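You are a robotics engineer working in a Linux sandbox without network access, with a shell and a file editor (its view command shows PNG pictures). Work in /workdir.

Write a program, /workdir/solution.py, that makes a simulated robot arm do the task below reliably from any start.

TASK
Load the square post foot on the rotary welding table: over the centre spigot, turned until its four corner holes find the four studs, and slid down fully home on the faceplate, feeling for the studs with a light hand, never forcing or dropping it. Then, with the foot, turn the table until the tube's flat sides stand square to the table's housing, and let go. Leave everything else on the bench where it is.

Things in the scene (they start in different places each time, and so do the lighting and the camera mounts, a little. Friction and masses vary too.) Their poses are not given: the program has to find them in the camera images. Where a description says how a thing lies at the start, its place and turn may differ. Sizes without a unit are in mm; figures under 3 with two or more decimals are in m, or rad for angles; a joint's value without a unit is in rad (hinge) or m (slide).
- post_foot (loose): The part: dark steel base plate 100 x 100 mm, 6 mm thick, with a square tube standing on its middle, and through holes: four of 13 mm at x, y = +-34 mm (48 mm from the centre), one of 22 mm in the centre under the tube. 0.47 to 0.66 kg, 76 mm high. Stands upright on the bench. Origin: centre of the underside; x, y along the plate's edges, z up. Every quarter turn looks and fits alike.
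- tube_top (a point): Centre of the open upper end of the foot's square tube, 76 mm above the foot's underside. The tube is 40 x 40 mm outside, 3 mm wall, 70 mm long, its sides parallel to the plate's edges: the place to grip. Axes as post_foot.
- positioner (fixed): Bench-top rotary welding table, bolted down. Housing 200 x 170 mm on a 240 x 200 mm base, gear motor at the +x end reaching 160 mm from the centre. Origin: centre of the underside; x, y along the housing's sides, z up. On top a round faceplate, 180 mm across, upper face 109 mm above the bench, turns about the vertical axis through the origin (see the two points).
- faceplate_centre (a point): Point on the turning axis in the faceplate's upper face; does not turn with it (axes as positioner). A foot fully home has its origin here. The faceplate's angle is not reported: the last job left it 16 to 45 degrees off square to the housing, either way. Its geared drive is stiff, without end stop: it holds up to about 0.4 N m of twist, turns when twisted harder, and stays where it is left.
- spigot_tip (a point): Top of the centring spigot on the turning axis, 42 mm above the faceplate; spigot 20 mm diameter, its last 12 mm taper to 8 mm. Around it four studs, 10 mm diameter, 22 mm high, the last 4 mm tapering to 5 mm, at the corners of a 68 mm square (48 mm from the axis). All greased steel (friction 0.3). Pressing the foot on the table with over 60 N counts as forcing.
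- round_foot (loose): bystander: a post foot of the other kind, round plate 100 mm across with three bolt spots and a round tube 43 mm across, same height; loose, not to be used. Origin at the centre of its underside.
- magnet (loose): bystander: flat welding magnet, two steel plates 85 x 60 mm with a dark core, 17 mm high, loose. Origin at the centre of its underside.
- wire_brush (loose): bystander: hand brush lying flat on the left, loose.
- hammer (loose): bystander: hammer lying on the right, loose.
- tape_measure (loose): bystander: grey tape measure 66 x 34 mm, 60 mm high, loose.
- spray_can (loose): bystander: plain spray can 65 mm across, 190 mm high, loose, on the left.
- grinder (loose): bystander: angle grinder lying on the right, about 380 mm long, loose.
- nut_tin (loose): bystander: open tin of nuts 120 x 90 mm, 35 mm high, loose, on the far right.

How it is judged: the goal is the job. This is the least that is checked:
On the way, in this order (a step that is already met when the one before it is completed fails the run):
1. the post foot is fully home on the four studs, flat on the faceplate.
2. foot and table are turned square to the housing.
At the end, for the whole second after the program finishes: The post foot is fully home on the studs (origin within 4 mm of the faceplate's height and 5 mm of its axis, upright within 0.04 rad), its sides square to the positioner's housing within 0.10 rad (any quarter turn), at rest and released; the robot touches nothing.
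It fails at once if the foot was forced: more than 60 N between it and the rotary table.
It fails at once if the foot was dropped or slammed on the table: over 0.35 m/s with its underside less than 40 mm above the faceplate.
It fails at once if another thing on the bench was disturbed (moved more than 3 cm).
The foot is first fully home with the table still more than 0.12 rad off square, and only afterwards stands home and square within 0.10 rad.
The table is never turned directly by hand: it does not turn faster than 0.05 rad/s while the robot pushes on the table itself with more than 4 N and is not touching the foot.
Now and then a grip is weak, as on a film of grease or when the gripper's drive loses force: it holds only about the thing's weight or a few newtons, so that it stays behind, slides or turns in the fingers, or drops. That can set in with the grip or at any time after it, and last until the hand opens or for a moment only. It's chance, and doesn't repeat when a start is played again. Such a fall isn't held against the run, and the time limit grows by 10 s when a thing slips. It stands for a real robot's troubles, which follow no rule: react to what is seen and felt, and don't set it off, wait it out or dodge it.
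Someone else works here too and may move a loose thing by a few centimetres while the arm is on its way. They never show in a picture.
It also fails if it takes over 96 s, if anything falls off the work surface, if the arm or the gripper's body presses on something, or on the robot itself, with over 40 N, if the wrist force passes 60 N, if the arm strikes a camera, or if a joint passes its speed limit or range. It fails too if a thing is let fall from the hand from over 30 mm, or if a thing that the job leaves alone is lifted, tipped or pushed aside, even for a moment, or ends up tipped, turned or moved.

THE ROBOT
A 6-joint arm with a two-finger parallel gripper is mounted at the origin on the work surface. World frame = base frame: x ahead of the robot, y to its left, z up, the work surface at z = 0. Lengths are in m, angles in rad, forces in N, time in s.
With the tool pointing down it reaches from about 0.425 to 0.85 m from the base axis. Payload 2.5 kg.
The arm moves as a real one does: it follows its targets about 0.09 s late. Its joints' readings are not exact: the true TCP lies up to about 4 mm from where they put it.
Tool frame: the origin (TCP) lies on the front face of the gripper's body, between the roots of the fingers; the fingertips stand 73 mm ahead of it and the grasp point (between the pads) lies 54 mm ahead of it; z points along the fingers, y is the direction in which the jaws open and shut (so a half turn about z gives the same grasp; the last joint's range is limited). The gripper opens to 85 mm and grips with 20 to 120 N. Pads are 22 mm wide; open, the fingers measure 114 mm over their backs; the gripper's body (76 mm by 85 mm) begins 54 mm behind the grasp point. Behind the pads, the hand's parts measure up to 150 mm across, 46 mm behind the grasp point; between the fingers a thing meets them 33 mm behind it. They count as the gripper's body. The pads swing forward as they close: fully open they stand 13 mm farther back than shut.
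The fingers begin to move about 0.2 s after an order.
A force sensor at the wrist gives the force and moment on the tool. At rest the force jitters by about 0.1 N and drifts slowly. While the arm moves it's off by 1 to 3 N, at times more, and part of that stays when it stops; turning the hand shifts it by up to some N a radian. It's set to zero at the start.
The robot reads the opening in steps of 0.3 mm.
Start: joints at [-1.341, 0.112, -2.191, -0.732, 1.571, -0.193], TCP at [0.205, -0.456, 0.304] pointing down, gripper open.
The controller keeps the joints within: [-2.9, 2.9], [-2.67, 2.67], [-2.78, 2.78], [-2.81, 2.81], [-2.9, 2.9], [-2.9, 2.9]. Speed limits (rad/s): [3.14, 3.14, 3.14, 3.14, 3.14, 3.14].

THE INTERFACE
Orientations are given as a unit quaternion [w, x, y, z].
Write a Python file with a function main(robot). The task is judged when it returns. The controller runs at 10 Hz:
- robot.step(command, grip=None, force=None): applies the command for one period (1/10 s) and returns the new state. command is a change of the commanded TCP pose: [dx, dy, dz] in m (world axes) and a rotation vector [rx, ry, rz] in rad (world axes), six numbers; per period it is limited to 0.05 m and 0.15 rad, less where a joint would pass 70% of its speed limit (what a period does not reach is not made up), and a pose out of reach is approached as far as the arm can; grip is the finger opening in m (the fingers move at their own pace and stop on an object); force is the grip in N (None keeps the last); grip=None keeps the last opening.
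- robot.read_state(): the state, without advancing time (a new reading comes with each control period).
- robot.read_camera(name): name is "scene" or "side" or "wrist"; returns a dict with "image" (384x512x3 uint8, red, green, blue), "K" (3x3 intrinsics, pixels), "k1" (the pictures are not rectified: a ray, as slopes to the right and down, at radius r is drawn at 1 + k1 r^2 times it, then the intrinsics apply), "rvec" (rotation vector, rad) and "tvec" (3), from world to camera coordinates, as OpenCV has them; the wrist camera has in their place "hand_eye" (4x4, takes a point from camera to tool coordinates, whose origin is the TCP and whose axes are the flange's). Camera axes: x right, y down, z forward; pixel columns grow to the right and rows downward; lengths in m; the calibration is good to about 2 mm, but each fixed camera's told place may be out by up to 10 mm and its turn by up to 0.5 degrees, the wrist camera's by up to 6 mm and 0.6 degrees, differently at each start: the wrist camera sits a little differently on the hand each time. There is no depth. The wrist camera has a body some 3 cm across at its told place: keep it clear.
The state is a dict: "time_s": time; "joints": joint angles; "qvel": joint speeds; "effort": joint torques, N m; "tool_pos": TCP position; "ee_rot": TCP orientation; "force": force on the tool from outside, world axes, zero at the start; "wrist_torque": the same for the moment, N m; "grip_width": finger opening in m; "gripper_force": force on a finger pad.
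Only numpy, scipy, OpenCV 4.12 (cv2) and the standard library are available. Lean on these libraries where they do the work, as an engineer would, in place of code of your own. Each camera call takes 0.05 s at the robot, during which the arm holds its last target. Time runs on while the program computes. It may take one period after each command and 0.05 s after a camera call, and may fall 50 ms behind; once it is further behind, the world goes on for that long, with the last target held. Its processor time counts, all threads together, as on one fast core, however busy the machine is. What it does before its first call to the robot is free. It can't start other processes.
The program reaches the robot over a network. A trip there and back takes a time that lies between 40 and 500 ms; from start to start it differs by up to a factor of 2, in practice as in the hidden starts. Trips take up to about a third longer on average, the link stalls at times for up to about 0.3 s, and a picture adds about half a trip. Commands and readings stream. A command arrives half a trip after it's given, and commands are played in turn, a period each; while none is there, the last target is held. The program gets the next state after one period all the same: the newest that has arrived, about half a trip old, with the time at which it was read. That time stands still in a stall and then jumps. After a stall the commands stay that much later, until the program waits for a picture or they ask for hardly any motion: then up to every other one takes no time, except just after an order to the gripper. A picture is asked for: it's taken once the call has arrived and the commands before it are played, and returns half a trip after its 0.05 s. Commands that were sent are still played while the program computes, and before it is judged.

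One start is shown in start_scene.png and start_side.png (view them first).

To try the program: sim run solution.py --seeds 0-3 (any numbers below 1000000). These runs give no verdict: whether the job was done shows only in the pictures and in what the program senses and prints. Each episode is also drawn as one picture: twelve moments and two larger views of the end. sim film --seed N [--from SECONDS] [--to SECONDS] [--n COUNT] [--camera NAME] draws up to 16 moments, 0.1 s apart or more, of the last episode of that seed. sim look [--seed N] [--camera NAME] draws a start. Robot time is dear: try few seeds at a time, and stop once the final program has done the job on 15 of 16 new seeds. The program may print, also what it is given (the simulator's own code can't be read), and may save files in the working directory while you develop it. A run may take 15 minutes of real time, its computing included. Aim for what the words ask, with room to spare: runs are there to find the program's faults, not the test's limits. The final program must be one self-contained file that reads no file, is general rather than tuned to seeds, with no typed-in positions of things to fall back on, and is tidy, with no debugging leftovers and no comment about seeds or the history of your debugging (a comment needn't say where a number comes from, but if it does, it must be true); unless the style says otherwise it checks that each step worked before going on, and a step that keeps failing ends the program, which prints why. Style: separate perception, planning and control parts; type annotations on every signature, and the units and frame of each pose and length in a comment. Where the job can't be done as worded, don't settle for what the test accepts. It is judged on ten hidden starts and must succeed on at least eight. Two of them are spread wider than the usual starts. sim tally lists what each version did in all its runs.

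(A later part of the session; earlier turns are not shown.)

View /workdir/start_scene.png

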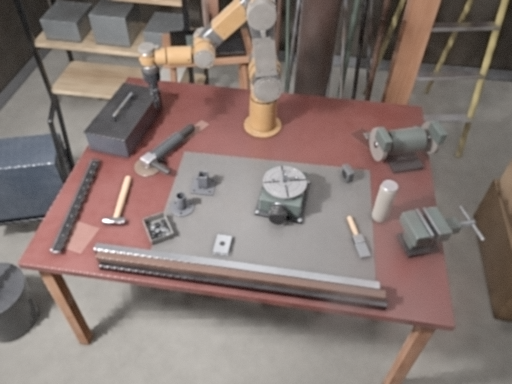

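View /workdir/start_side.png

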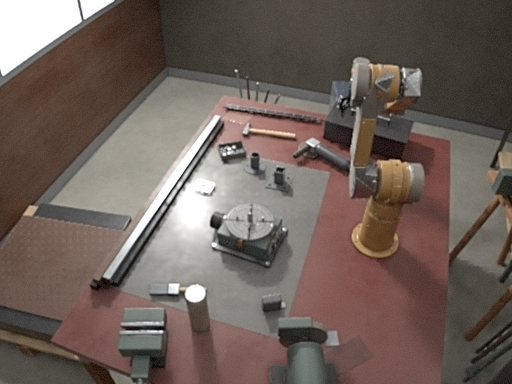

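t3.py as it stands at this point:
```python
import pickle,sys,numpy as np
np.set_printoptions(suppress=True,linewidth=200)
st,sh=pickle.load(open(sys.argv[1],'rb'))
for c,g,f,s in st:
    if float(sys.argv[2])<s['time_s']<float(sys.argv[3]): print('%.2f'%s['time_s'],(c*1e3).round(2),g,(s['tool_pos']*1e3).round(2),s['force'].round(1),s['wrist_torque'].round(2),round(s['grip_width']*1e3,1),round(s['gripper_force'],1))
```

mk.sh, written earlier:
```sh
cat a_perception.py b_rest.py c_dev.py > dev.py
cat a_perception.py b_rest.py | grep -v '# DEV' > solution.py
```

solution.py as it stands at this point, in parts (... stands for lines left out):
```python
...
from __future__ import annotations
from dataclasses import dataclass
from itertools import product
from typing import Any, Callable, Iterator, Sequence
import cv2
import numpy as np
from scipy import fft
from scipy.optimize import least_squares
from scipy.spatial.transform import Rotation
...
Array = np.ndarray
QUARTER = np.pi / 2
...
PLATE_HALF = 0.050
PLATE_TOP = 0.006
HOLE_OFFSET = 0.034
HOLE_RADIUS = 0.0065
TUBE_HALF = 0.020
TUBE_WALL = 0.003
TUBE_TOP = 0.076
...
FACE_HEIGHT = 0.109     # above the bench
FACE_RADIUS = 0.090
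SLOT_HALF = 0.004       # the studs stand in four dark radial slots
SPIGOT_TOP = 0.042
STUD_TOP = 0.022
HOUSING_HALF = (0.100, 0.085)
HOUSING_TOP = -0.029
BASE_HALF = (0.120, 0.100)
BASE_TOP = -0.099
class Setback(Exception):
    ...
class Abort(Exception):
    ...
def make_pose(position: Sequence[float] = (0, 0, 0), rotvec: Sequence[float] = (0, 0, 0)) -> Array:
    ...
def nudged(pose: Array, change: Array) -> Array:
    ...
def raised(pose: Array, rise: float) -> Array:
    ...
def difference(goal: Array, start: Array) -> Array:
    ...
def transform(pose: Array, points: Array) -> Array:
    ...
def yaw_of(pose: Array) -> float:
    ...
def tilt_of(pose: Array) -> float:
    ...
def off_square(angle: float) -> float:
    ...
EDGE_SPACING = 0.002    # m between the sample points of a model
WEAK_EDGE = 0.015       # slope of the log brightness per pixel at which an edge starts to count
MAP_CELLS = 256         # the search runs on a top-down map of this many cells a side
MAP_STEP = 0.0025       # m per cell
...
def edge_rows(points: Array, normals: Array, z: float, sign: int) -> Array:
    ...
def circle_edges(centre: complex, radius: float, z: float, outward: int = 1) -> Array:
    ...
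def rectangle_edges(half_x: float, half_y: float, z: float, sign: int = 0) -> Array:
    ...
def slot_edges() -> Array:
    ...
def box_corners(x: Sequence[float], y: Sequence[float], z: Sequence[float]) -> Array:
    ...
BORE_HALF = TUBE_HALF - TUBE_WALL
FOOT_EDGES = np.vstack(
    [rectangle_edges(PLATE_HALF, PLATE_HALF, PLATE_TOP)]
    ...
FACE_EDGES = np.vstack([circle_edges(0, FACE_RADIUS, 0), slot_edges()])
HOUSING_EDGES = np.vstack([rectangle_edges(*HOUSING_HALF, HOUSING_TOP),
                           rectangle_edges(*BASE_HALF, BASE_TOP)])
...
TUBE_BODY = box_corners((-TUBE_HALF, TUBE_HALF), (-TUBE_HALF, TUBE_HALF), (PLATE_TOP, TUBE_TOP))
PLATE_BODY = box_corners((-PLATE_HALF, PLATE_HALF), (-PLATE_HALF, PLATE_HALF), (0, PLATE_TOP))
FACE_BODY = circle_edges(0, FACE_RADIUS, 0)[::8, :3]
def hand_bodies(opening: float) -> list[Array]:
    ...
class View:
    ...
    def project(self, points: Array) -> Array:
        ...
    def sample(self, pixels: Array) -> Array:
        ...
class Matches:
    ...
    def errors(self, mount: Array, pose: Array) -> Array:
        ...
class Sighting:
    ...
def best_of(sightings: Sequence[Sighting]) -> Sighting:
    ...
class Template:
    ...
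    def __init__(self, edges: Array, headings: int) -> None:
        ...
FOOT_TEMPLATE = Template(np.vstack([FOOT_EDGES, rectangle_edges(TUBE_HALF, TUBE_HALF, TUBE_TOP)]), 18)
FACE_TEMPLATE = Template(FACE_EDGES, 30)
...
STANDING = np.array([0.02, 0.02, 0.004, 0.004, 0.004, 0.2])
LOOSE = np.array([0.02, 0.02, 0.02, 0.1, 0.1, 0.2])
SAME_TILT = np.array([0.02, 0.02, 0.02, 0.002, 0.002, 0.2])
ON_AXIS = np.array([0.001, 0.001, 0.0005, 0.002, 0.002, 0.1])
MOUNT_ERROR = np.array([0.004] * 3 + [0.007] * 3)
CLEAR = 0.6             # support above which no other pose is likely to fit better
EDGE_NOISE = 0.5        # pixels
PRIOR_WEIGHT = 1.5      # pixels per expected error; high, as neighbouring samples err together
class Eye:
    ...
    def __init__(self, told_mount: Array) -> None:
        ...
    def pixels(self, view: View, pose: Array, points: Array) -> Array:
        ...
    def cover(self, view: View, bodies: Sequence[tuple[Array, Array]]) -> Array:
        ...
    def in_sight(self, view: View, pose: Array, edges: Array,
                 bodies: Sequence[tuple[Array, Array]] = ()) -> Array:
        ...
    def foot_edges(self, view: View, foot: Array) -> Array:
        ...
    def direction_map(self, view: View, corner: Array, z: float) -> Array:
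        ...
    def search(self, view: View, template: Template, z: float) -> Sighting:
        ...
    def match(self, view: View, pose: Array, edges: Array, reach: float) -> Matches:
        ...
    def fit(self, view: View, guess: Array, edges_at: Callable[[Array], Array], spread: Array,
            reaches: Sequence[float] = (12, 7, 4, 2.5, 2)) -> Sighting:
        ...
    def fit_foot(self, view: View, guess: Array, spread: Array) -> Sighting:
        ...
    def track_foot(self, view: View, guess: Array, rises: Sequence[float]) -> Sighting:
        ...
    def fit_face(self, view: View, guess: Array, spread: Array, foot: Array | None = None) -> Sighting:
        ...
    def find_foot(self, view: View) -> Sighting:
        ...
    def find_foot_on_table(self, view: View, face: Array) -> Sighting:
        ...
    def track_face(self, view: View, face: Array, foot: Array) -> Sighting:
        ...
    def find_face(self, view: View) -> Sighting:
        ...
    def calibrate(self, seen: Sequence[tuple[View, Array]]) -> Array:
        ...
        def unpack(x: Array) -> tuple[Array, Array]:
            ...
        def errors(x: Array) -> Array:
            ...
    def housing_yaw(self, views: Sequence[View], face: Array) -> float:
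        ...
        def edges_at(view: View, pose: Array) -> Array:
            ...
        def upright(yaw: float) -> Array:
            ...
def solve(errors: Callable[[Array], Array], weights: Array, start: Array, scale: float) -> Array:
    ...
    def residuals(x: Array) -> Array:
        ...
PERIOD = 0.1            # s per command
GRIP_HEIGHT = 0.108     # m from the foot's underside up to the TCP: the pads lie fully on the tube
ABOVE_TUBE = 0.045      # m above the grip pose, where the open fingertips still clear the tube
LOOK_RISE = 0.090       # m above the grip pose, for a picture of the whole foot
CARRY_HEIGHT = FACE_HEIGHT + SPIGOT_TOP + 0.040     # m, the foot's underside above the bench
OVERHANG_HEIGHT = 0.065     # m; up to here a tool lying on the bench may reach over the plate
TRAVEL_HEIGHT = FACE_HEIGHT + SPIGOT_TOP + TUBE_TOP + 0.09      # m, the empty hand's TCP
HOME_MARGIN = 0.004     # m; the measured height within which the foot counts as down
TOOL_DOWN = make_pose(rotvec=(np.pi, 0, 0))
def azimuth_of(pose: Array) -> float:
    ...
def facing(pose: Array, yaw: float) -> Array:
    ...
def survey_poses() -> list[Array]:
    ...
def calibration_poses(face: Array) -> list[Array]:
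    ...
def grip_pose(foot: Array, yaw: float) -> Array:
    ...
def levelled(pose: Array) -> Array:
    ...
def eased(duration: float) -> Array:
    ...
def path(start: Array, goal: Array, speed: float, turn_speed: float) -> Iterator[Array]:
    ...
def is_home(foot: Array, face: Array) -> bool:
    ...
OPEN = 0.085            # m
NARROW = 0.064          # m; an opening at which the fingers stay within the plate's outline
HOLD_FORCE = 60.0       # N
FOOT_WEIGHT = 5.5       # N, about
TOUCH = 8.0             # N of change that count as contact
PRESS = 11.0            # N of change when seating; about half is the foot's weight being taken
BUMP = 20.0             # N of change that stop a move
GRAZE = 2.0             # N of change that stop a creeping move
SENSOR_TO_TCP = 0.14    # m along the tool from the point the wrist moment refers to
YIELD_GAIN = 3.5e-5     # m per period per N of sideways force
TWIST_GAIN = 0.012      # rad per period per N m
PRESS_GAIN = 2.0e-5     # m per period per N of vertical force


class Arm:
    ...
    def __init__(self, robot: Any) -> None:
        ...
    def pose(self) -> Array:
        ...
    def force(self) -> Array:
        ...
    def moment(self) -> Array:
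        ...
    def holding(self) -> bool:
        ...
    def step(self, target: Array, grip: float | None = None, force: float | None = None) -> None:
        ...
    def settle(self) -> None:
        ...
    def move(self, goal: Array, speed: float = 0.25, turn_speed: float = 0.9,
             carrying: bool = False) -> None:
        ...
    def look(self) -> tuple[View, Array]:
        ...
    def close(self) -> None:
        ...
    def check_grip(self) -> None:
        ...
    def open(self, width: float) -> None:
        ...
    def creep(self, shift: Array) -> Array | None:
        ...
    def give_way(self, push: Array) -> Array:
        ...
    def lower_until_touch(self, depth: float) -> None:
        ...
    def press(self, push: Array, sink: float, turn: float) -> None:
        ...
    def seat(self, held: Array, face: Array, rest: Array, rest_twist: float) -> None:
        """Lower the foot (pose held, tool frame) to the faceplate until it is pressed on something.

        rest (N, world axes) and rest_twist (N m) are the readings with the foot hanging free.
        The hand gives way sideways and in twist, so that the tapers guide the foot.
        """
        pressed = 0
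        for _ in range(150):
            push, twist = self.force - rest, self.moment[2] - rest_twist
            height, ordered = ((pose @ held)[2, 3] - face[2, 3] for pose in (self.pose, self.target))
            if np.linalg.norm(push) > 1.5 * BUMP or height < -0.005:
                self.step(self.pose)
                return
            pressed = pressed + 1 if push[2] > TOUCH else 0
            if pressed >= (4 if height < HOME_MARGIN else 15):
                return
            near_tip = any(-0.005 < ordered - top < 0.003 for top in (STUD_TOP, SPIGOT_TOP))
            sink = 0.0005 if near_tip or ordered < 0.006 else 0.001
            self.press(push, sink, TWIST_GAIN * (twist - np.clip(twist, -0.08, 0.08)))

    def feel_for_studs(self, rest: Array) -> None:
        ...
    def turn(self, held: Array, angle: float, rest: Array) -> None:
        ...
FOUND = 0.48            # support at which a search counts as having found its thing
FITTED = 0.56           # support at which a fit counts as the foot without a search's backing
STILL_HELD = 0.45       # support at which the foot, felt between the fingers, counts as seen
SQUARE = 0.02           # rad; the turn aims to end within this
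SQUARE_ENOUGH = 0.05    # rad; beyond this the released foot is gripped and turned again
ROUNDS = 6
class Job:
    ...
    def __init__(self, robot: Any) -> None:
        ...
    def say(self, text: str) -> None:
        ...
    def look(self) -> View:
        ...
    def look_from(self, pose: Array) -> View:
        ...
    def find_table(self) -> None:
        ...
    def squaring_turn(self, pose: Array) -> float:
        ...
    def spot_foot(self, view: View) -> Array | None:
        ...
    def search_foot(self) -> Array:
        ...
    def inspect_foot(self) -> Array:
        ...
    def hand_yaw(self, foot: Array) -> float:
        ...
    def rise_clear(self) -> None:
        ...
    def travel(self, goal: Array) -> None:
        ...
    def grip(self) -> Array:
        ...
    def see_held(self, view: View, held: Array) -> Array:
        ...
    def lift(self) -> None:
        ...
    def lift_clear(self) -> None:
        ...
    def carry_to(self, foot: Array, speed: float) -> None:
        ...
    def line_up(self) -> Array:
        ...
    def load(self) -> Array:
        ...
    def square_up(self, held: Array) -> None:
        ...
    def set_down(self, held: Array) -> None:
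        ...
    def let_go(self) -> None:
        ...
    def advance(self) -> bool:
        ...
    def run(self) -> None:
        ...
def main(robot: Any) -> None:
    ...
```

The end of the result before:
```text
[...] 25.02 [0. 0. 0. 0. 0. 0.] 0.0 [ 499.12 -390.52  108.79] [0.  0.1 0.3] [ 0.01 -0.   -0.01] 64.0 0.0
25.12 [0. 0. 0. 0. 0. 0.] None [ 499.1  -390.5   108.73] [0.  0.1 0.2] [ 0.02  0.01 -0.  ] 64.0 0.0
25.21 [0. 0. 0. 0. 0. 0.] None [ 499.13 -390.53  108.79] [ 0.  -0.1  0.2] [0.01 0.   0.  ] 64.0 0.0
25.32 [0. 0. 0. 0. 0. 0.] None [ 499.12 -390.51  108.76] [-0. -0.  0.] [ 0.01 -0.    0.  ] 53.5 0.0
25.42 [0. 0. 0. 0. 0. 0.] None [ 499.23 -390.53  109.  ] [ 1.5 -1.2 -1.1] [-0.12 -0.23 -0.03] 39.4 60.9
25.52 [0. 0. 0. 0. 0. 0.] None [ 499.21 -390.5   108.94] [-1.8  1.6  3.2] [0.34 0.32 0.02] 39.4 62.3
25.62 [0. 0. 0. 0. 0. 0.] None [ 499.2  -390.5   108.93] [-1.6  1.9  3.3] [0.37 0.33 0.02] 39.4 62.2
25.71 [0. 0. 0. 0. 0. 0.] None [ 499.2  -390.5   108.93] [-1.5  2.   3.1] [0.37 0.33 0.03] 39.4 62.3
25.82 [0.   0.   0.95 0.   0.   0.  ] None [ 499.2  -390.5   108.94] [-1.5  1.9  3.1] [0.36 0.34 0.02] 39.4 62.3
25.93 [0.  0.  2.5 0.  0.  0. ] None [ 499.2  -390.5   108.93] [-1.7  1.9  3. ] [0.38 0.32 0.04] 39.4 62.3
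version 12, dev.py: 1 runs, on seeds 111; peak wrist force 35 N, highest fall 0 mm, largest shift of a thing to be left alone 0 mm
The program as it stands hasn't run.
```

```bash
cd /workdir; python3 t3.py data/run_71968797.pkl 26 36 | cut -c1-130 | awk 'NR<45'; echo; python3 t3.py data/run_71968797.pkl 46.5 53.5 | cut -c1-130
```

```text
26.02 [0.   0.   3.09 0.   0.   0.  ] None [ 499.2  -390.5   108.95] [ 1.7 -1.3 -1.6] [-0.25 -0.29  0.03] 39.4 61.9
26.09 [0.  0.  2.5 0.  0.  0. ] None [ 498.62 -390.05  109.15] [ 0.1 -0.2 -5.7] [-0.07 -0.07  0.  ] 39.4 61.3
26.22 [0.   0.   0.95 0.   0.   0.  ] None [ 498.35 -389.64  112.62] [-0.2 -0.1 -6. ] [ 0.05  0.01 -0.  ] 39.4 61.2
26.31 [0. 0. 0. 0. 0. 0.] None [ 499.03 -390.38  116.73] [-0.  -0.3 -5.7] [-0.01 -0.01  0.02] 39.4 61.2
26.42 [0. 0. 0. 0. 0. 0.] None [ 499.08 -390.48  118.42] [-0.2  0.  -6. ] [0.02 0.01 0.01] 39.4 61.2
26.51 [0. 0. 0. 0. 0. 0.] None [ 498.81 -390.4   118.21] [-0.  -0.1 -6.4] [0.02 0.   0.  ] 39.4 61.2
26.62 [0. 0. 0. 0. 0. 0.] None [ 498.81 -390.44  118.28] [-0.1 -0.2 -6.2] [ 0.01 -0.02  0.01] 39.4 61.2
26.71 [0. 0. 0. 0. 0. 0.] None [ 498.77 -390.4   118.19] [-0.  -0.  -6.4] [0.02 0.01 0.  ] 39.4 61.2
26.82 [0. 0. 0. 0. 0. 0.] None [ 498.81 -390.44  118.27] [ 0.  -0.3 -6.2] [-0.01  0.    0.  ] 39.4 61.2
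26.93 [0. 0. 0. 0. 0. 0.] None [ 498.77 -390.39  118.19] [ 0.1 -0.  -6.4] [ 0.03  0.01 -0.01] 39.4 61.2
27.02 [0. 0. 0. 0. 0. 0.] None [ 498.81 -390.45  118.38] [ 0.  -0.1 -6.2] [ 0.03  0.02 -0.01] 39.4 61.2
27.12 [0. 0. 0. 0. 0. 0.] None [ 498.86 -390.48  118.53] [ 0.  -0.1 -6.1] [ 0.02  0.   -0.01] 39.4 61.2
27.62 [0.   0.   1.18 0.   0.   0.  ] None [ 498.85 -390.48  118.52] [ 0.2 -0.2 -6.2] [ 0.01  0.01 -0.01] 39.4 61.2
27.73 [0.   0.   1.18 0.   0.   0.  ] None [ 498.82 -390.46  118.59] [ 0.   0.2 -6.6] [0.03 0.02 0.01] 39.4 61.2
27.82 [0.   0.   1.18 0.   0.   0.  ] None [ 499.1  -390.74  120.08] [ 0.1 -0.2 -6.1] [0. 0. 0.] 39.4 61.2
27.93 [0.   0.   1.18 0.   0.   0.  ] None [ 499.13 -390.78  121.29] [ 0.2 -0.1 -6.3] [ 0.03  0.01 -0.  ] 39.4 61.2
28.02 [0.   0.   1.18 0.   0.   0.  ] None [ 499.23 -390.89  122.58] [ 0.1 -0.  -6.4] [ 0.01  0.01 -0.  ] 39.4 61.2
28.12 [0.   0.   1.18 0.   0.   0.  ] None [ 499.2  -390.85  123.72] [ 0.  -0.3 -6.2] [0.01 0.   0.01] 39.4 61.2
28.23 [0.   0.   1.18 0.   0.   0.  ] None [ 498.98 -390.64  124.45] [ 0.4 -0.8 -8.4] [-0.22 -0.29  0.03] 39.4 61.2
28.24 [ 0.    0.   -1.21  0.    0.    0.  ] None [ 498.95 -390.61  124.57] [ 0.6 -1.2 -8.8] [-0.26 -0.34  0.06] 39.4 61.2
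28.43 [ 0.    0.   -2.92  0.    0.    0.  ] None [ 498.79 -390.62  126.5 ] [ 0.2 -1.2 -9.6] [-0.34 -0.28  0.08] 39.4 61.3
28.52 [ 0.    0.   -2.92  0.    0.    0.  ] None [ 498.8  -390.63  126.71] [ 0.6 -1.4 -9.4] [-0.37 -0.31  0.09] 39.4 61.4
28.62 [ 0.    0.   -1.21  0.    0.    0.  ] None [ 498.83 -390.66  126.55] [-0.  -0.9 -8.9] [-0.24 -0.16  0.06] 39.4 61.3
28.72 [0. 0. 0. 0. 0. 0.] None [ 498.82 -390.45  123.89] [ 0.2 -0.3 -6.7] [-0.   -0.02 -0.02] 39.4 61.8
28.82 [0. 0. 0. 0. 0. 0.] None [ 498.51 -390.23  120.04] [ 0.  -0.3 -6.4] [0.   0.03 0.01] 39.4 61.8
28.93 [0. 0. 0. 0. 0. 0.] None [ 498.53 -390.15  118.25] [ 0.5  0.1 -6.4] [0.03 0.01 0.01] 39.4 61.8
29.02 [0. 0. 0. 0. 0. 0.] None [ 498.78 -390.51  118.56] [ 0.1  0.  -6. ] [0.01 0.01 0.  ] 39.4 61.8
29.13 [ 1.1  -0.42  0.    0.    0.    0.  ] None [ 498.92 -390.62  118.71] [ 0.1  0.  -5.8] [-0.    0.02  0.  ] 39.4 61.8
29.23 [ 1.1  -0.42  0.    0.    0.    0.  ] None [ 498.96 -390.63  118.76] [-0.   0.1 -6. ] [0.04 0.02 0.01] 39.4 61.8
29.32 [ 1.1  -0.42  0.    0.    0.    0.  ] None [ 499.7  -391.4   119.21] [-0.2 -0.2 -5.9] [ 0.03  0.03 -0.01] 39.4 61.8
29.43 [ 1.1  -0.42  0.    0.    0.    0.  ] None [ 501.09 -391.98  119.41] [ 0.2 -0.3 -5.6] [ 0.02 -0.02 -0.01] 39.4 61.8
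29.52 [ 1.1  -0.42  0.    0.    0.    0.  ] None [ 501.83 -391.95  118.86] [-0.1  0.1 -6. ] [0.03 0.02 0.01] 39.4 61.8
29.60 [ 1.1  -0.42  0.    0.    0.    0.  ] None [ 502.76 -392.16  118.72] [ 0.   0.  -6.1] [ 0.02  0.01 -0.  ] 39.4 61.8
29.72 [ 1.1  -0.42  0.    0.    0.    0.  ] None [ 504.09 -392.6   118.71] [ 0.1  0.2 -6. ] [ 0.01  0.01 -0.01] 39.4 61.8
29.83 [ 1.1  -0.42  0.    0.    0.    0.  ] None [ 505.35 -393.01  118.63] [ 0.1 -0.1 -6. ] [ 0.01  0.01 -0.01] 39.4 61.8
29.93 [ 1.1  -0.42  0.    0.    0.    0.  ] None [ 506.36 -393.37  118.6 ] [ 0.1 -0.  -6.2] [ 0.01  0.01 -0.01] 39.4 61.8
30.03 [ 1.1  -0.42  0.    0.    0.    0.  ] None [ 507.55 -393.81  118.59] [ 0.2 -0.  -6.3] [0.02 0.02 0.  ] 39.4 61.8
30.11 [ 1.1  -0.42  0.    0.    0.    0.  ] None [ 508.37 -394.11  118.57] [ 0.2  0.  -6. ] [ 0.01  0.01 -0.01] 39.4 61.8
30.23 [ 1.1  -0.42  0.    0.    0.    0.  ] None [ 509.65 -394.59  118.56] [-0.1  0.1 -6. ] [0.01 0.01 0.01] 39.4 61.8
30.32 [ 1.1  -0.42  0.    0.    0.    0.  ] None [ 510.74 -395.01  118.56] [-0.3 -0.  -6. ] [ 0.02 -0.    0.  ] 39.4 61.8
30.43 [ 1.1  -0.42  0.    0.    0.    0.  ] None [ 511.84 -395.42  118.56] [-0.2 -0.  -6. ] [0.01 0.01 0.  ] 39.4 61.8
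30.52 [ 1.1  -0.42  0.    0.    0.    0.  ] None [ 512.94 -395.84  118.55] [-0.1 -0.2 -6.3] [0.01 0.   0.  ] 39.4 61.8
30.62 [ 1.1  -0.42  0.    0.    0.    0.  ] None [ 514.04 -396.25  118.55] [-0.1  0.1 -5.8] [ 0.01  0.01 -0.01] 39.4 61.8
30.73 [ 1.1  -0.42  0.    0.    0.    0.  ] None [ 515.14 -396.67  118.55] [-0.1  0.1 -6. ] [0.02 0.01 0.  ] 39.4 61.8

46.56 [ 0.  0. -1.  0.  0.  0.] None [421.83 121.32 228.72] [-0.  -0.3 -6. ] [0.01 0.01 0.  ] 39.4 61.8
46.65 [ 0.  0. -1.  0.  0.  0.] None [421.83 121.33 227.81] [ 0.2  0.  -6. ] [0.02 0.02 0.  ] 39.4 61.8
46.70 [ 0.  0. -1.  0.  0.  0.] None [421.84 121.33 227.32] [ 0.1  0.2 -6. ] [0.   0.01 0.01] 39.4 61.8
46.70 [ 0.  0. -1.  0.  0.  0.] None [421.84 121.33 227.32] [ 0.1  0.2 -6. ] [0.   0.01 0.01] 39.4 61.8
46.96 [0. 0. 0. 0. 0. 0.] None [421.73 121.34 225.46] [-0.2  0.  -5.9] [0.02 0.01 0.01] 39.4 61.8
47.04 [ 0.  0. -1.  0.  0.  0.] None [421.88 121.34 225.62] [-0.2 -0.1 -5.7] [0.   0.01 0.  ] 39.4 61.8
47.16 [ 0.   0.  -0.5  0.   0.   0. ] None [421.93 121.34 224.69] [ 0.2 -0.2 -5.8] [ 0.01 -0.01  0.  ] 39.4 61.8
47.26 [ 0.   0.  -0.5  0.   0.   0. ] None [421.78 121.32 223.43] [-0.  -0.3 -6.1] [-0.    0.01 -0.  ] 39.4 61.8
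47.36 [ 0.   0.  -0.5  0.   0.   0. ] None [421.79 121.31 222.49] [-0.1 -0.3 -5.9] [0.01 0.02 0.01] 39.4 61.8
47.45 [ 0.   0.  -0.5  0.   0.   0. ] None [421.79 121.33 222.01] [-0.  -0.2 -6. ] [0.01 0.01 0.  ] 39.4 61.8
47.55 [ 0.   0.  -0.5  0.   0.   0. ] None [421.85 121.34 221.64] [-0.1 -0.2 -5.8] [ 0.01 -0.01  0.  ] 39.4 61.8
47.66 [ 0.   0.  -0.5  0.   0.   0. ] None [421.83 121.34 221.08] [-0.1 -0.2 -5.9] [0.01 0.   0.  ] 39.4 61.8
47.76 [ 0.   0.  -0.5  0.   0.   0. ] None [421.83 121.33 220.58] [-0.1 -0.2 -6.1] [ 0.02  0.02 -0.01] 39.4 61.8
47.86 [ 0.   0.  -0.5  0.   0.   0. ] None [421.82 121.33 220.07] [-0.1 -0.2 -5.9] [0.01 0.01 0.  ] 39.4 61.8
47.95 [ 0.   0.  -0.5  0.   0.   0. ] None [421.82 121.33 219.6 ] [-0.1 -0.1 -6. ] [ 0.01  0.01 -0.01] 39.4 61.8
48.06 [ 0.   0.  -0.5  0.   0.   0. ] None [421.82 121.33 219.06] [-0. -0. -6.] [ 0.01  0.   -0.  ] 39.4 61.8
48.16 [ 0.   0.  -0.5  0.   0.   0. ] None [421.82 121.33 218.56] [ 0.  -0.  -5.8] [0.01 0.01 0.01] 39.4 61.8
48.24 [ 0.   0.  -0.5  0.   0.   0. ] None [422.03 121.35 218.44] [-1.1  0.1 -3.2] [-0.03  0.13 -0.03] 39.4 62.1
48.34 [ 0.   0.  -0.5  0.   0.   0. ] None [422.33 121.34 218.39] [-2.3  0.1  0.8] [-0.16  0.51 -0.03] 39.4 62.6
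48.44 [-0.01  0.   -0.09  0.    0.    0.  ] None [422.46 121.35 218.38] [-8.9 -0.7 10.5] [-0.36  1.91 -0.05] 39.4 63.7
48.54 [-0.24 -0.02  0.11  0.    0.    0.  ] None [422.49 121.36 218.36] [-15.8  -0.8  19.3] [-0.49  3.38 -0.08] 39.4 64.8
48.64 [-0.4  -0.02  0.28  0.    0.   -0.14] None [422.49 121.37 218.34] [-21.6  -1.1  27.1] [-0.62  4.67 -0.13] 39.4 65.7
48.76 [ 1.14  0.95  1.03 -0.55 -4.07  1.08] None [422.47 121.37 218.34] [-21.2  -1.1  27.2] [-0.62  4.64 -0.13] 39.4 65.7
48.84 [0. 0. 0. 0. 0. 0.] None [422.46 121.37 218.34] [-19.2  -0.8  26.4] [-0.58  4.3  -0.12] 39.4 65.6
48.93 [0. 0. 0. 0. 0. 0.] None [422.45 121.37 218.34] [-17.4  -1.2  25.4] [-0.58  3.92 -0.14] 39.4 65.6
49.75 [-0.38 -0.12  0.36  0.    0.    2.87] None [422.42 121.49 218.35] [-13.7  -4.4  19.4] [-0.62  3.1  -0.22] 39.4 64.9
49.85 [-0.38 -0.12  0.35  0.    0.    8.56] None [422.42 121.49 218.35] [-13.9  -4.5  19.4] [-0.63  3.11 -0.23] 39.4 64.9
49.95 [-0.38 -0.12  0.36  0.    0.   14.05] None [422.39 121.48 218.38] [-6.4 -3.   9. ] [-0.48  1.74 -0.36] 39.4 63.7
50.05 [-0.16 -0.06  0.15  0.    0.   19.23] None [422.19 121.47 218.4 ] [-2.6 -2.5  2. ] [-0.33  0.85 -0.44] 39.4 62.9
50.15 [-0.05 -0.02  0.01  0.    0.   23.98] None [421.66 121.38 218.42] [-0.9 -3.1 -0.5] [-0.34  0.38 -0.43] 39.4 62.4
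50.25 [-0.02 -0.02  0.    0.   -0.   28.2 ] None [421.35 121.25 218.52] [ 1.1 -2.9 -3. ] [-0.47 -0.1  -0.41] 39.4 62.1
50.35 [ 0.01 -0.02  0.    0.    0.   31.78] None [421.24 121.15 218.57] [ 2.3 -3.6 -4.4] [-0.66 -0.34 -0.47] 39.4 62.0
50.44 [ 0.03 -0.05  0.    0.    0.   34.65] None [421.19 121.14 218.6 ] [ 3.  -4.2 -5.4] [-0.76 -0.55 -0.45] 39.4 61.8
50.55 [ 0.05 -0.07  0.   -0.    0.   36.76] None [421.16 121.12 218.62] [ 3.  -4.2 -5.7] [-0.83 -0.6  -0.46] 39.4 61.8
50.65 [ 0.05 -0.07  0.    0.    0.   38.03] None [421.16 121.1  218.63] [ 3.  -4.5 -5.1] [-0.86 -0.54 -0.45] 39.4 61.8
50.75 [ 0.05 -0.08  0.   -0.    0.   38.46] None [421.16 121.09 218.63] [ 2.2 -4.6 -4.7] [-0.89 -0.48 -0.45] 39.4 61.8
50.85 [ 0.03 -0.08  0.   -0.    0.   38.03] None [421.16 121.07 218.64] [ 2.4 -5.  -4.5] [-0.92 -0.43 -0.46] 39.4 61.8
50.95 [ 0.04 -0.09  0.   -0.    0.   36.76] None [421.16 121.05 218.64] [ 2.1 -4.4 -4. ] [-0.95 -0.37 -0.44] 39.4 61.8
51.06 [ 0.03 -0.07  0.    0.    0.   34.65] None [421.15 121.03 218.64] [ 1.9 -4.5 -3.8] [-0.98 -0.31 -0.44] 39.4 61.9
51.15 [ 0.03 -0.08  0.    0.    0.   31.78] None [421.15 121.01 218.64] [ 1.6 -4.6 -3.8] [-0.98 -0.26 -0.44] 39.4 61.9
51.25 [ 0.02 -0.08  0.    0.    0.   28.2 ] None [421.16 120.96 218.64] [ 0.7 -4.5 -3.8] [-0.95 -0.17 -0.43] 39.4 61.9
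51.35 [ 0.   -0.08  0.    0.    0.   23.98] None [421.16 120.92 218.64] [ 0.8 -4.6 -3.5] [-0.93 -0.12 -0.4 ] 39.4 62.0
51.44 [ 0.01 -0.08  0.   -0.    0.   19.23] None [421.17 120.88 218.63] [ 0.5 -4.3 -3.2] [-0.93 -0.06 -0.41] 39.4 62.1
51.54 [ 0.   -0.08  0.   -0.    0.   14.05] None [421.18 120.82 218.62] [ 0.  -4.7 -2.3] [-1.03  0.04 -0.4 ] 39.4 62.2
51.62 [-0.   -0.09  0.   -0.    0.    8.56] None [421.2  120.77 218.61] [-0.7 -4.7 -2. ] [-1.07  0.1  -0.42] 39.4 62.2
51.75 [-0.02 -0.1   0.   -0.    0.    2.87] None [421.22 120.7  218.58] [-0.8 -4.4 -1.4] [-1.1   0.09 -0.4 ] 39.4 62.3
51.84 [0. 0. 0. 0. 0. 0.] None [421.23 120.65 218.57] [-0.7 -4.3 -1.9] [-1.08  0.08 -0.39] 39.4 62.3
51.95 [0. 0. 0. 0. 0. 0.] None [421.22 120.61 218.58] [ 0.1 -4.3 -3.4] [-1.05 -0.07 -0.39] 39.4 62.0
52.48 [0. 0. 0. 0. 0. 0.] 0.064 [421.21 120.59 218.58] [ 0.4 -4.1 -3.9] [-1.09 -0.13 -0.38] 39.4 62.0
52.56 [0. 0. 0. 0. 0. 0.] 0.064 [421.21 120.59 218.58] [ 0.3 -4.3 -4.1] [-1.08 -0.13 -0.41] 39.4 62.0
52.67 [0. 0. 0. 0. 0. 0.] 0.064 [421.21 120.59 218.58] [ 0.4 -4.3 -4.3] [-1.1  -0.14 -0.4 ] 39.4 62.0
52.77 [0. 0. 0. 0. 0. 0.] 0.064 [421.65 121.94 219.45] [ 0.1 -0.6  1. ] [-0.05 -0.03  0.  ] 52.5 0.0
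52.87 [0. 0. 0. 0. 0. 0.] 0.064 [421.52 122.06 219.37] [ 0.  -0.1  0.6] [ 0.02  0.02 -0.01] 63.6 0.0
52.98 [ 0.   -0.    3.41  0.    0.    0.  ] None [421.39 122.06 219.18] [-0.4  0.2  0. ] [-0.01  0.02 -0.01] 64.0 0.0
53.08 [0.  0.  9.7 0.  0.  0. ] None [421.33 122.01 219.33] [-0.1  0.1 -0.1] [ 0.01 -0.    0.  ] 64.0 0.0
53.17 [ 0.    0.   14.51  0.    0.    0.  ] None [420.66 121.57 221.56] [-0.2  0.2 -0.8] [ 0.   -0.01  0.01] 64.0 0.0
53.27 [ 0.    0.   17.12  0.    0.    0.  ] None [420.54 121.6  229.17] [-0.5  0.4 -0.3] [ 0.02 -0.02  0.01] 64.0 0.0
53.38 [ 0.    0.   17.12  0.    0.    0.  ] None [420.66 121.59 244.08] [-0.4  0.9 -0.5] [ 0.    0.01 -0.01] 64.0 0.0
53.48 [ 0.    0.   14.51  0.    0.    0.  ] None [420.76 121.63 261.13] [-0.4  0.7  0.1] [ 0.01  0.01 -0.  ] 64.0 0.0
```

```bash
cd /workdir; python3 - <<'E'
s=open('b_rest.py').read()
a="            sink = 0.0005 if near_tip or ordered < 0.006 else 0.001\n"
assert a in s
s=s.replace(a,"            sink = 0.00022 if ordered < 0.0045 else 0.0004 if near_tip else 0.001\n").replace("for _ in range(150):","for _ in range(200):")
s=s.replace("SENSOR_TO_TCP = 0.14    # m along the tool from the point the wrist moment refers to","SENSOR_TO_TCP = 0.14    # m along the tool from the point that the wrist moment is taken about")
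open('b_rest.py','w').write(s)
E
sh mk.sh; sim run solution.py --seeds 200-207 | grep -v drawn; sim tally | tail -1
```

```text
seed 200: ran (46.8 s, 2.07 s of it while the program computed)
  peaks (forces smoothed over 0.04 s; joint_speed as a share of its limit): {'wrist_N': 9.49, 'joint_speed': 0.45}
  printed:
     10.1 s  table at [0.618 0.191], +0.71 rad from square
     22.6 s  foot lifted
     38.2 s  foot is home
     42.0 s  turned by +0.717 rad, -0.002 left
     44.9 s  done: foot home, -0.012 rad from square
seed 201: ran (45.66 s, 2.51 s of it while the program computed)
  peaks (forces smoothed over 0.04 s; joint_speed as a share of its limit): {'wrist_N': 11.53, 'joint_speed': 0.45}
  printed:
     10.1 s  table at [0.565 0.25 ], +0.58 rad from square
     22.9 s  foot lifted
     37.2 s  foot is home
     41.0 s  turned by +0.583 rad, +0.003 left
     43.8 s  done: foot home, +0.008 rad from square
seed 202: ran (44.1 s, 2.12 s of it while the program computed)
  peaks (forces smoothed over 0.04 s; joint_speed as a share of its limit): {'wrist_N': 10.85, 'joint_speed': 0.45}
  printed:
      9.2 s  table at [0.434 0.069], -0.59 rad from square
     22.0 s  foot lifted
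     36.2 s  foot is home
     39.3 s  turned by -0.595 rad, -0.003 left
     42.2 s  done: foot home, -0.002 rad from square
seed 203: ran (46.08 s, 2.05 s of it while the program computed)
  peaks (forces smoothed over 0.04 s; joint_speed as a share of its limit): {'wrist_N': 7.9, 'joint_speed': 0.43}; upsets: ['post_foot was moved 23 mm at 13.0 s']
  printed:
     10.1 s  table at [0.64  0.217], -0.60 rad from square
     22.9 s  foot lifted
     38.0 s  foot is home
     41.4 s  turned by -0.610 rad, -0.001 left
     44.1 s  done: foot home, -0.006 rad from square
seed 204: ran (46.43 s, 1.92 s of it while the program computed)
  peaks (forces smoothed over 0.04 s; joint_speed as a share of its limit): {'wrist_N': 8.54, 'joint_speed': 0.45}
  printed:
      9.9 s  table at [0.585 0.175], -0.29 rad from square
     23.6 s  foot lifted
     38.8 s  foot is home
     40.9 s  turned by -0.295 rad, -0.004 left
     44.5 s  done: foot home, -0.005 rad from square
seed 205: ran (47.66 s, 2.38 s of it while the program computed)
  peaks (forces smoothed over 0.04 s; joint_speed as a share of its limit): {'wrist_N': 9.28, 'joint_speed': 0.51}; upsets: ['post_foot was moved 21 mm at 12.1 s']
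  printed:
      9.9 s  table at [0.62  0.104], -0.71 rad from square
     23.2 s  foot lifted
     38.2 s  foot is home
     42.4 s  turned by -0.709 rad, +0.003 left
     45.7 s  done: foot home, -0.002 rad from square
seed 206: ran (45.59 s, 2.11 s of it while the program computed)
  peaks (forces smoothed over 0.04 s; joint_speed as a share of its limit): {'wrist_N': 8.84, 'joint_speed': 0.5}; upsets: ['post_foot was moved 22 mm at 13.1 s']
  printed:
     10.4 s  table at [0.601 0.178], +0.39 rad from square
     23.3 s  foot lifted
     38.4 s  foot is home
     40.8 s  turned by +0.388 rad, +0.002 left
     43.7 s  done: foot home, +0.003 rad from square
seed 207: ran (46.43 s, 2.48 s of it while the program computed)
  peaks (forces smoothed over 0.04 s; joint_speed as a share of its limit): {'wrist_N': 9.35, 'joint_speed': 0.43}; upsets: ['post_foot was moved 16 mm at 11.7 s']
  printed:
     10.0 s  table at [0.444 0.233], -0.41 rad from square
     23.2 s  foot lifted
     38.0 s  foot is home
     41.2 s  turned by -0.414 rad, -0.008 left
     44.3 s  done: foot home, -0.007 rad from square
8 run
version 13, solution.py as it stands: 8 runs, on seeds 200-207; peak wrist force 12 N, highest fall 0 mm, largest shift of a thing to be left alone 0 mm
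```

```bash
cd /workdir; sim run solution.py --seeds 208-215 | grep -v drawn; sim run solution.py --seeds 111 | grep -v drawn; sim tally | tail -1; python3 -c "
import cv2,numpy as np,glob
im=[cv2.resize(cv2.imread(glob.glob(f'pics/film_*_{s}.png')[0])[675:,:600],(480,360)) for s in range(200,216)]
cv2.imwrite('m.png',np.vstack([np.hstack(im[i:i+4]) for i in range(0,16,4)]))"
```

View /workdir/m.png

```text
seed 208: ran (43.18 s, 2.02 s of it while the program computed)
  peaks (forces smoothed over 0.04 s; joint_speed as a share of its limit): {'wrist_N': 11.83, 'joint_speed': 0.44}
  printed:
      9.5 s  table at [0.629 0.124], +0.34 rad from square
     21.4 s  foot lifted
     35.6 s  foot is home
     38.4 s  turned by +0.341 rad, +0.011 left
     41.4 s  done: foot home, +0.011 rad from square
seed 209: ran (45.32 s, 2.58 s of it while the program computed)
  peaks (forces smoothed over 0.04 s; joint_speed as a share of its limit): {'wrist_N': 8.62, 'joint_speed': 0.45}
  printed:
     10.6 s  table at [0.499 0.244], -0.42 rad from square
     23.4 s  foot lifted
     38.1 s  foot is home
     40.6 s  turned by -0.420 rad, +0.002 left
     43.5 s  done: foot home, -0.004 rad from square
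seed 210: ran (46.54 s, 2.12 s of it while the program computed)
  peaks (forces smoothed over 0.04 s; joint_speed as a share of its limit): {'wrist_N': 12.16, 'joint_speed': 0.45}; upsets: ['post_foot was moved 23 mm at 12.2 s']
  printed:
      9.5 s  table at [0.474 0.204], -0.30 rad from square
     23.4 s  foot lifted
     38.6 s  foot is home
     41.3 s  turned by -0.306 rad, -0.010 left
     44.7 s  done: foot home, -0.009 rad from square
seed 211: ran (43.7 s, 2.08 s of it while the program computed)
  peaks (forces smoothed over 0.04 s; joint_speed as a share of its limit): {'wrist_N': 13.49, 'joint_speed': 0.45}; upsets: ['post_foot was moved 22 mm at 12.8 s']
  printed:
     11.0 s  table at [0.527 0.262], -0.62 rad from square
     22.4 s  foot lifted
     35.5 s  foot is home
     39.3 s  turned by -0.621 rad, -0.002 left
     41.9 s  done: foot home, -0.008 rad from square
seed 212: ran (43.59 s, 2.21 s of it while the program computed)
  peaks (forces smoothed over 0.04 s; joint_speed as a share of its limit): {'wrist_N': 7.4, 'joint_speed': 0.63}
  printed:
      9.9 s  table at [0.643 0.125], -0.46 rad from square
     22.0 s  foot lifted
     36.4 s  foot is home
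     39.1 s  turned by -0.467 rad, -0.010 left
     41.7 s  done: foot home, -0.011 rad from square
seed 213: ran (45.52 s, 2.42 s of it while the program computed)
  peaks (forces smoothed over 0.04 s; joint_speed as a share of its limit): {'wrist_N': 9.69, 'joint_speed': 0.45}
  printed:
     10.7 s  table at [0.525 0.253], -0.68 rad from square
     23.0 s  foot lifted
     37.5 s  foot is home
     41.0 s  turned by -0.685 rad, -0.003 left
     43.7 s  done: foot home, -0.007 rad from square
seed 214: ran (44.56 s, 2.36 s of it while the program computed)
  peaks (forces smoothed over 0.04 s; joint_speed as a share of its limit): {'wrist_N': 10.2, 'joint_speed': 0.53}; upsets: ['post_foot was moved 24 mm at 11.4 s']
  printed:
      9.7 s  table at [0.549 0.115], -0.75 rad from square
     21.3 s  foot lifted
     36.1 s  foot is home
     39.9 s  turned by -0.758 rad, -0.004 left
     42.7 s  done: foot home, -0.005 rad from square
seed 215: ran (44.66 s, 1.97 s of it while the program computed)
  peaks (forces smoothed over 0.04 s; joint_speed as a share of its limit): {'wrist_N': 10.16, 'joint_speed': 0.57}; upsets: ['post_foot was moved 25 mm at 11.0 s']
  printed:
      9.8 s  table at [0.513 0.203], +0.76 rad from square
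     21.7 s  foot lifted
     36.3 s  foot is home
     40.0 s  turned by +0.762 rad, +0.003 left
     42.9 s  done: foot home, +0.009 rad from square
8 run
seed 111: ran (49.48 s, 2.41 s of it while the program computed)
  peaks (forces smoothed over 0.04 s; joint_speed as a share of its limit): {'wrist_N': 13.2, 'joint_speed': 0.45}
  printed:
      9.2 s  table at [0.422 0.121], +0.52 rad from square
     19.5 s  the plate touched something on the way up; stepping aside
     26.6 s  foot lifted
     41.0 s  foot is home
     43.8 s  turned by +0.519 rad, +0.011 left
     47.1 s  done: foot home, +0.006 rad from square
1 run
version 13, solution.py as it stands: 17 runs, on seeds 111,200-215; peak wrist force 14 N, highest fall 0 mm, largest shift of a thing to be left alone 0 mm
```

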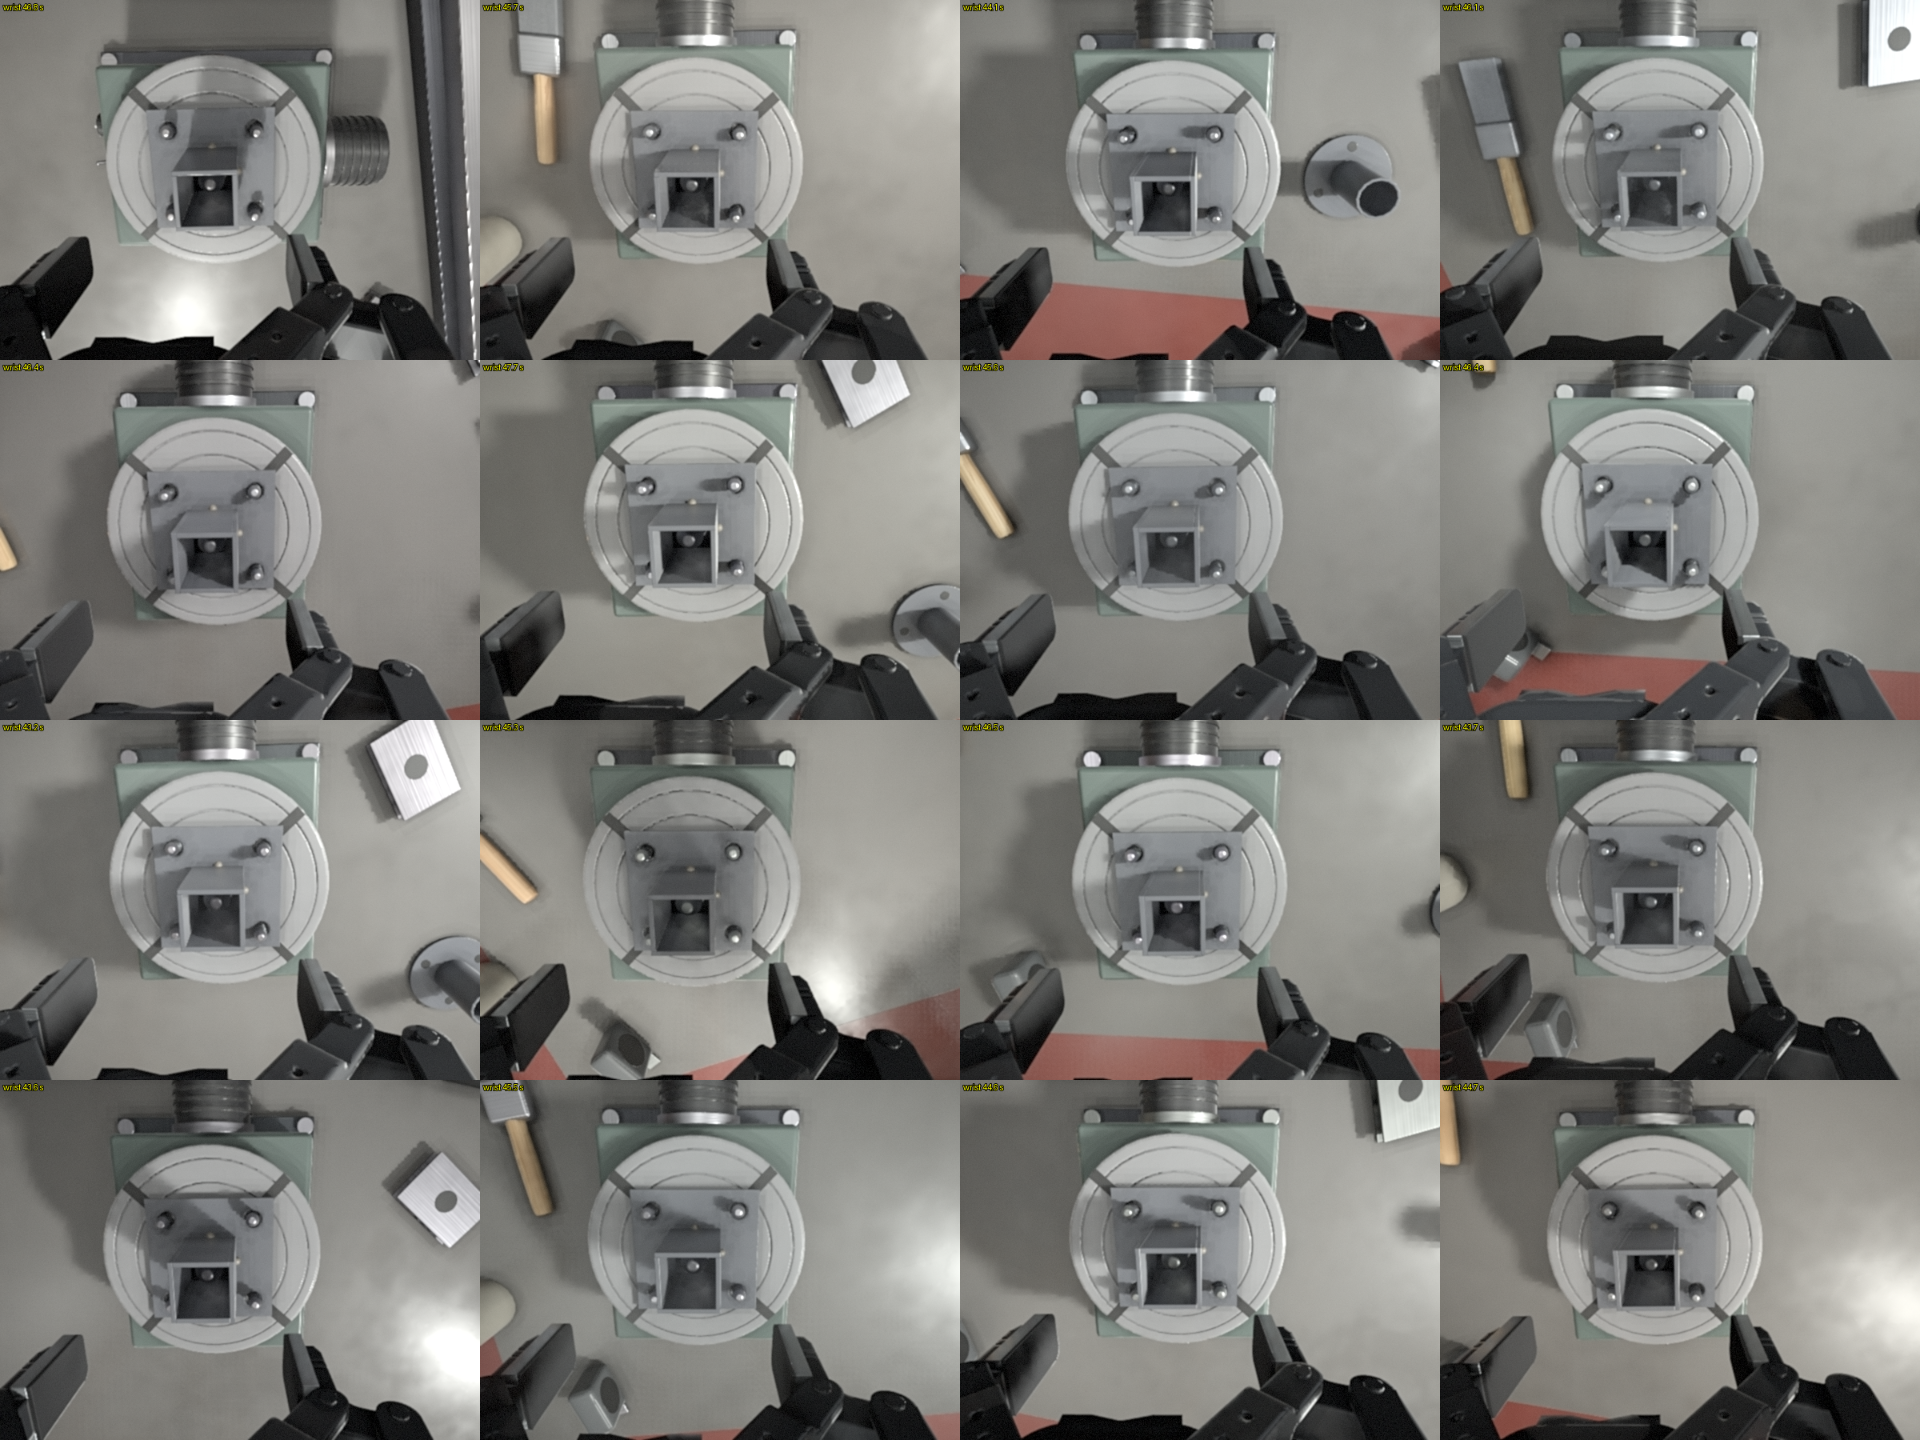

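```bash
cd /workdir; mv a_perception.py b_rest.py c_dev.py dev.py inj?.py p0.py probe.py t?.py mk.sh m.png o.txt data dev_files/; rm -rf __pycache__; grep -n -i 'dev\b\|seed\|pickle' solution.py; ls; sim tally | tail -1
```

```text
dev_files
pics
solution.py
start_scene.png
start_side.png
version 13, solution.py as it stands: 17 runs, on seeds 111,200-215; peak wrist force 14 N, highest fall 0 mm, largest shift of a thing to be left alone 0 mm
```

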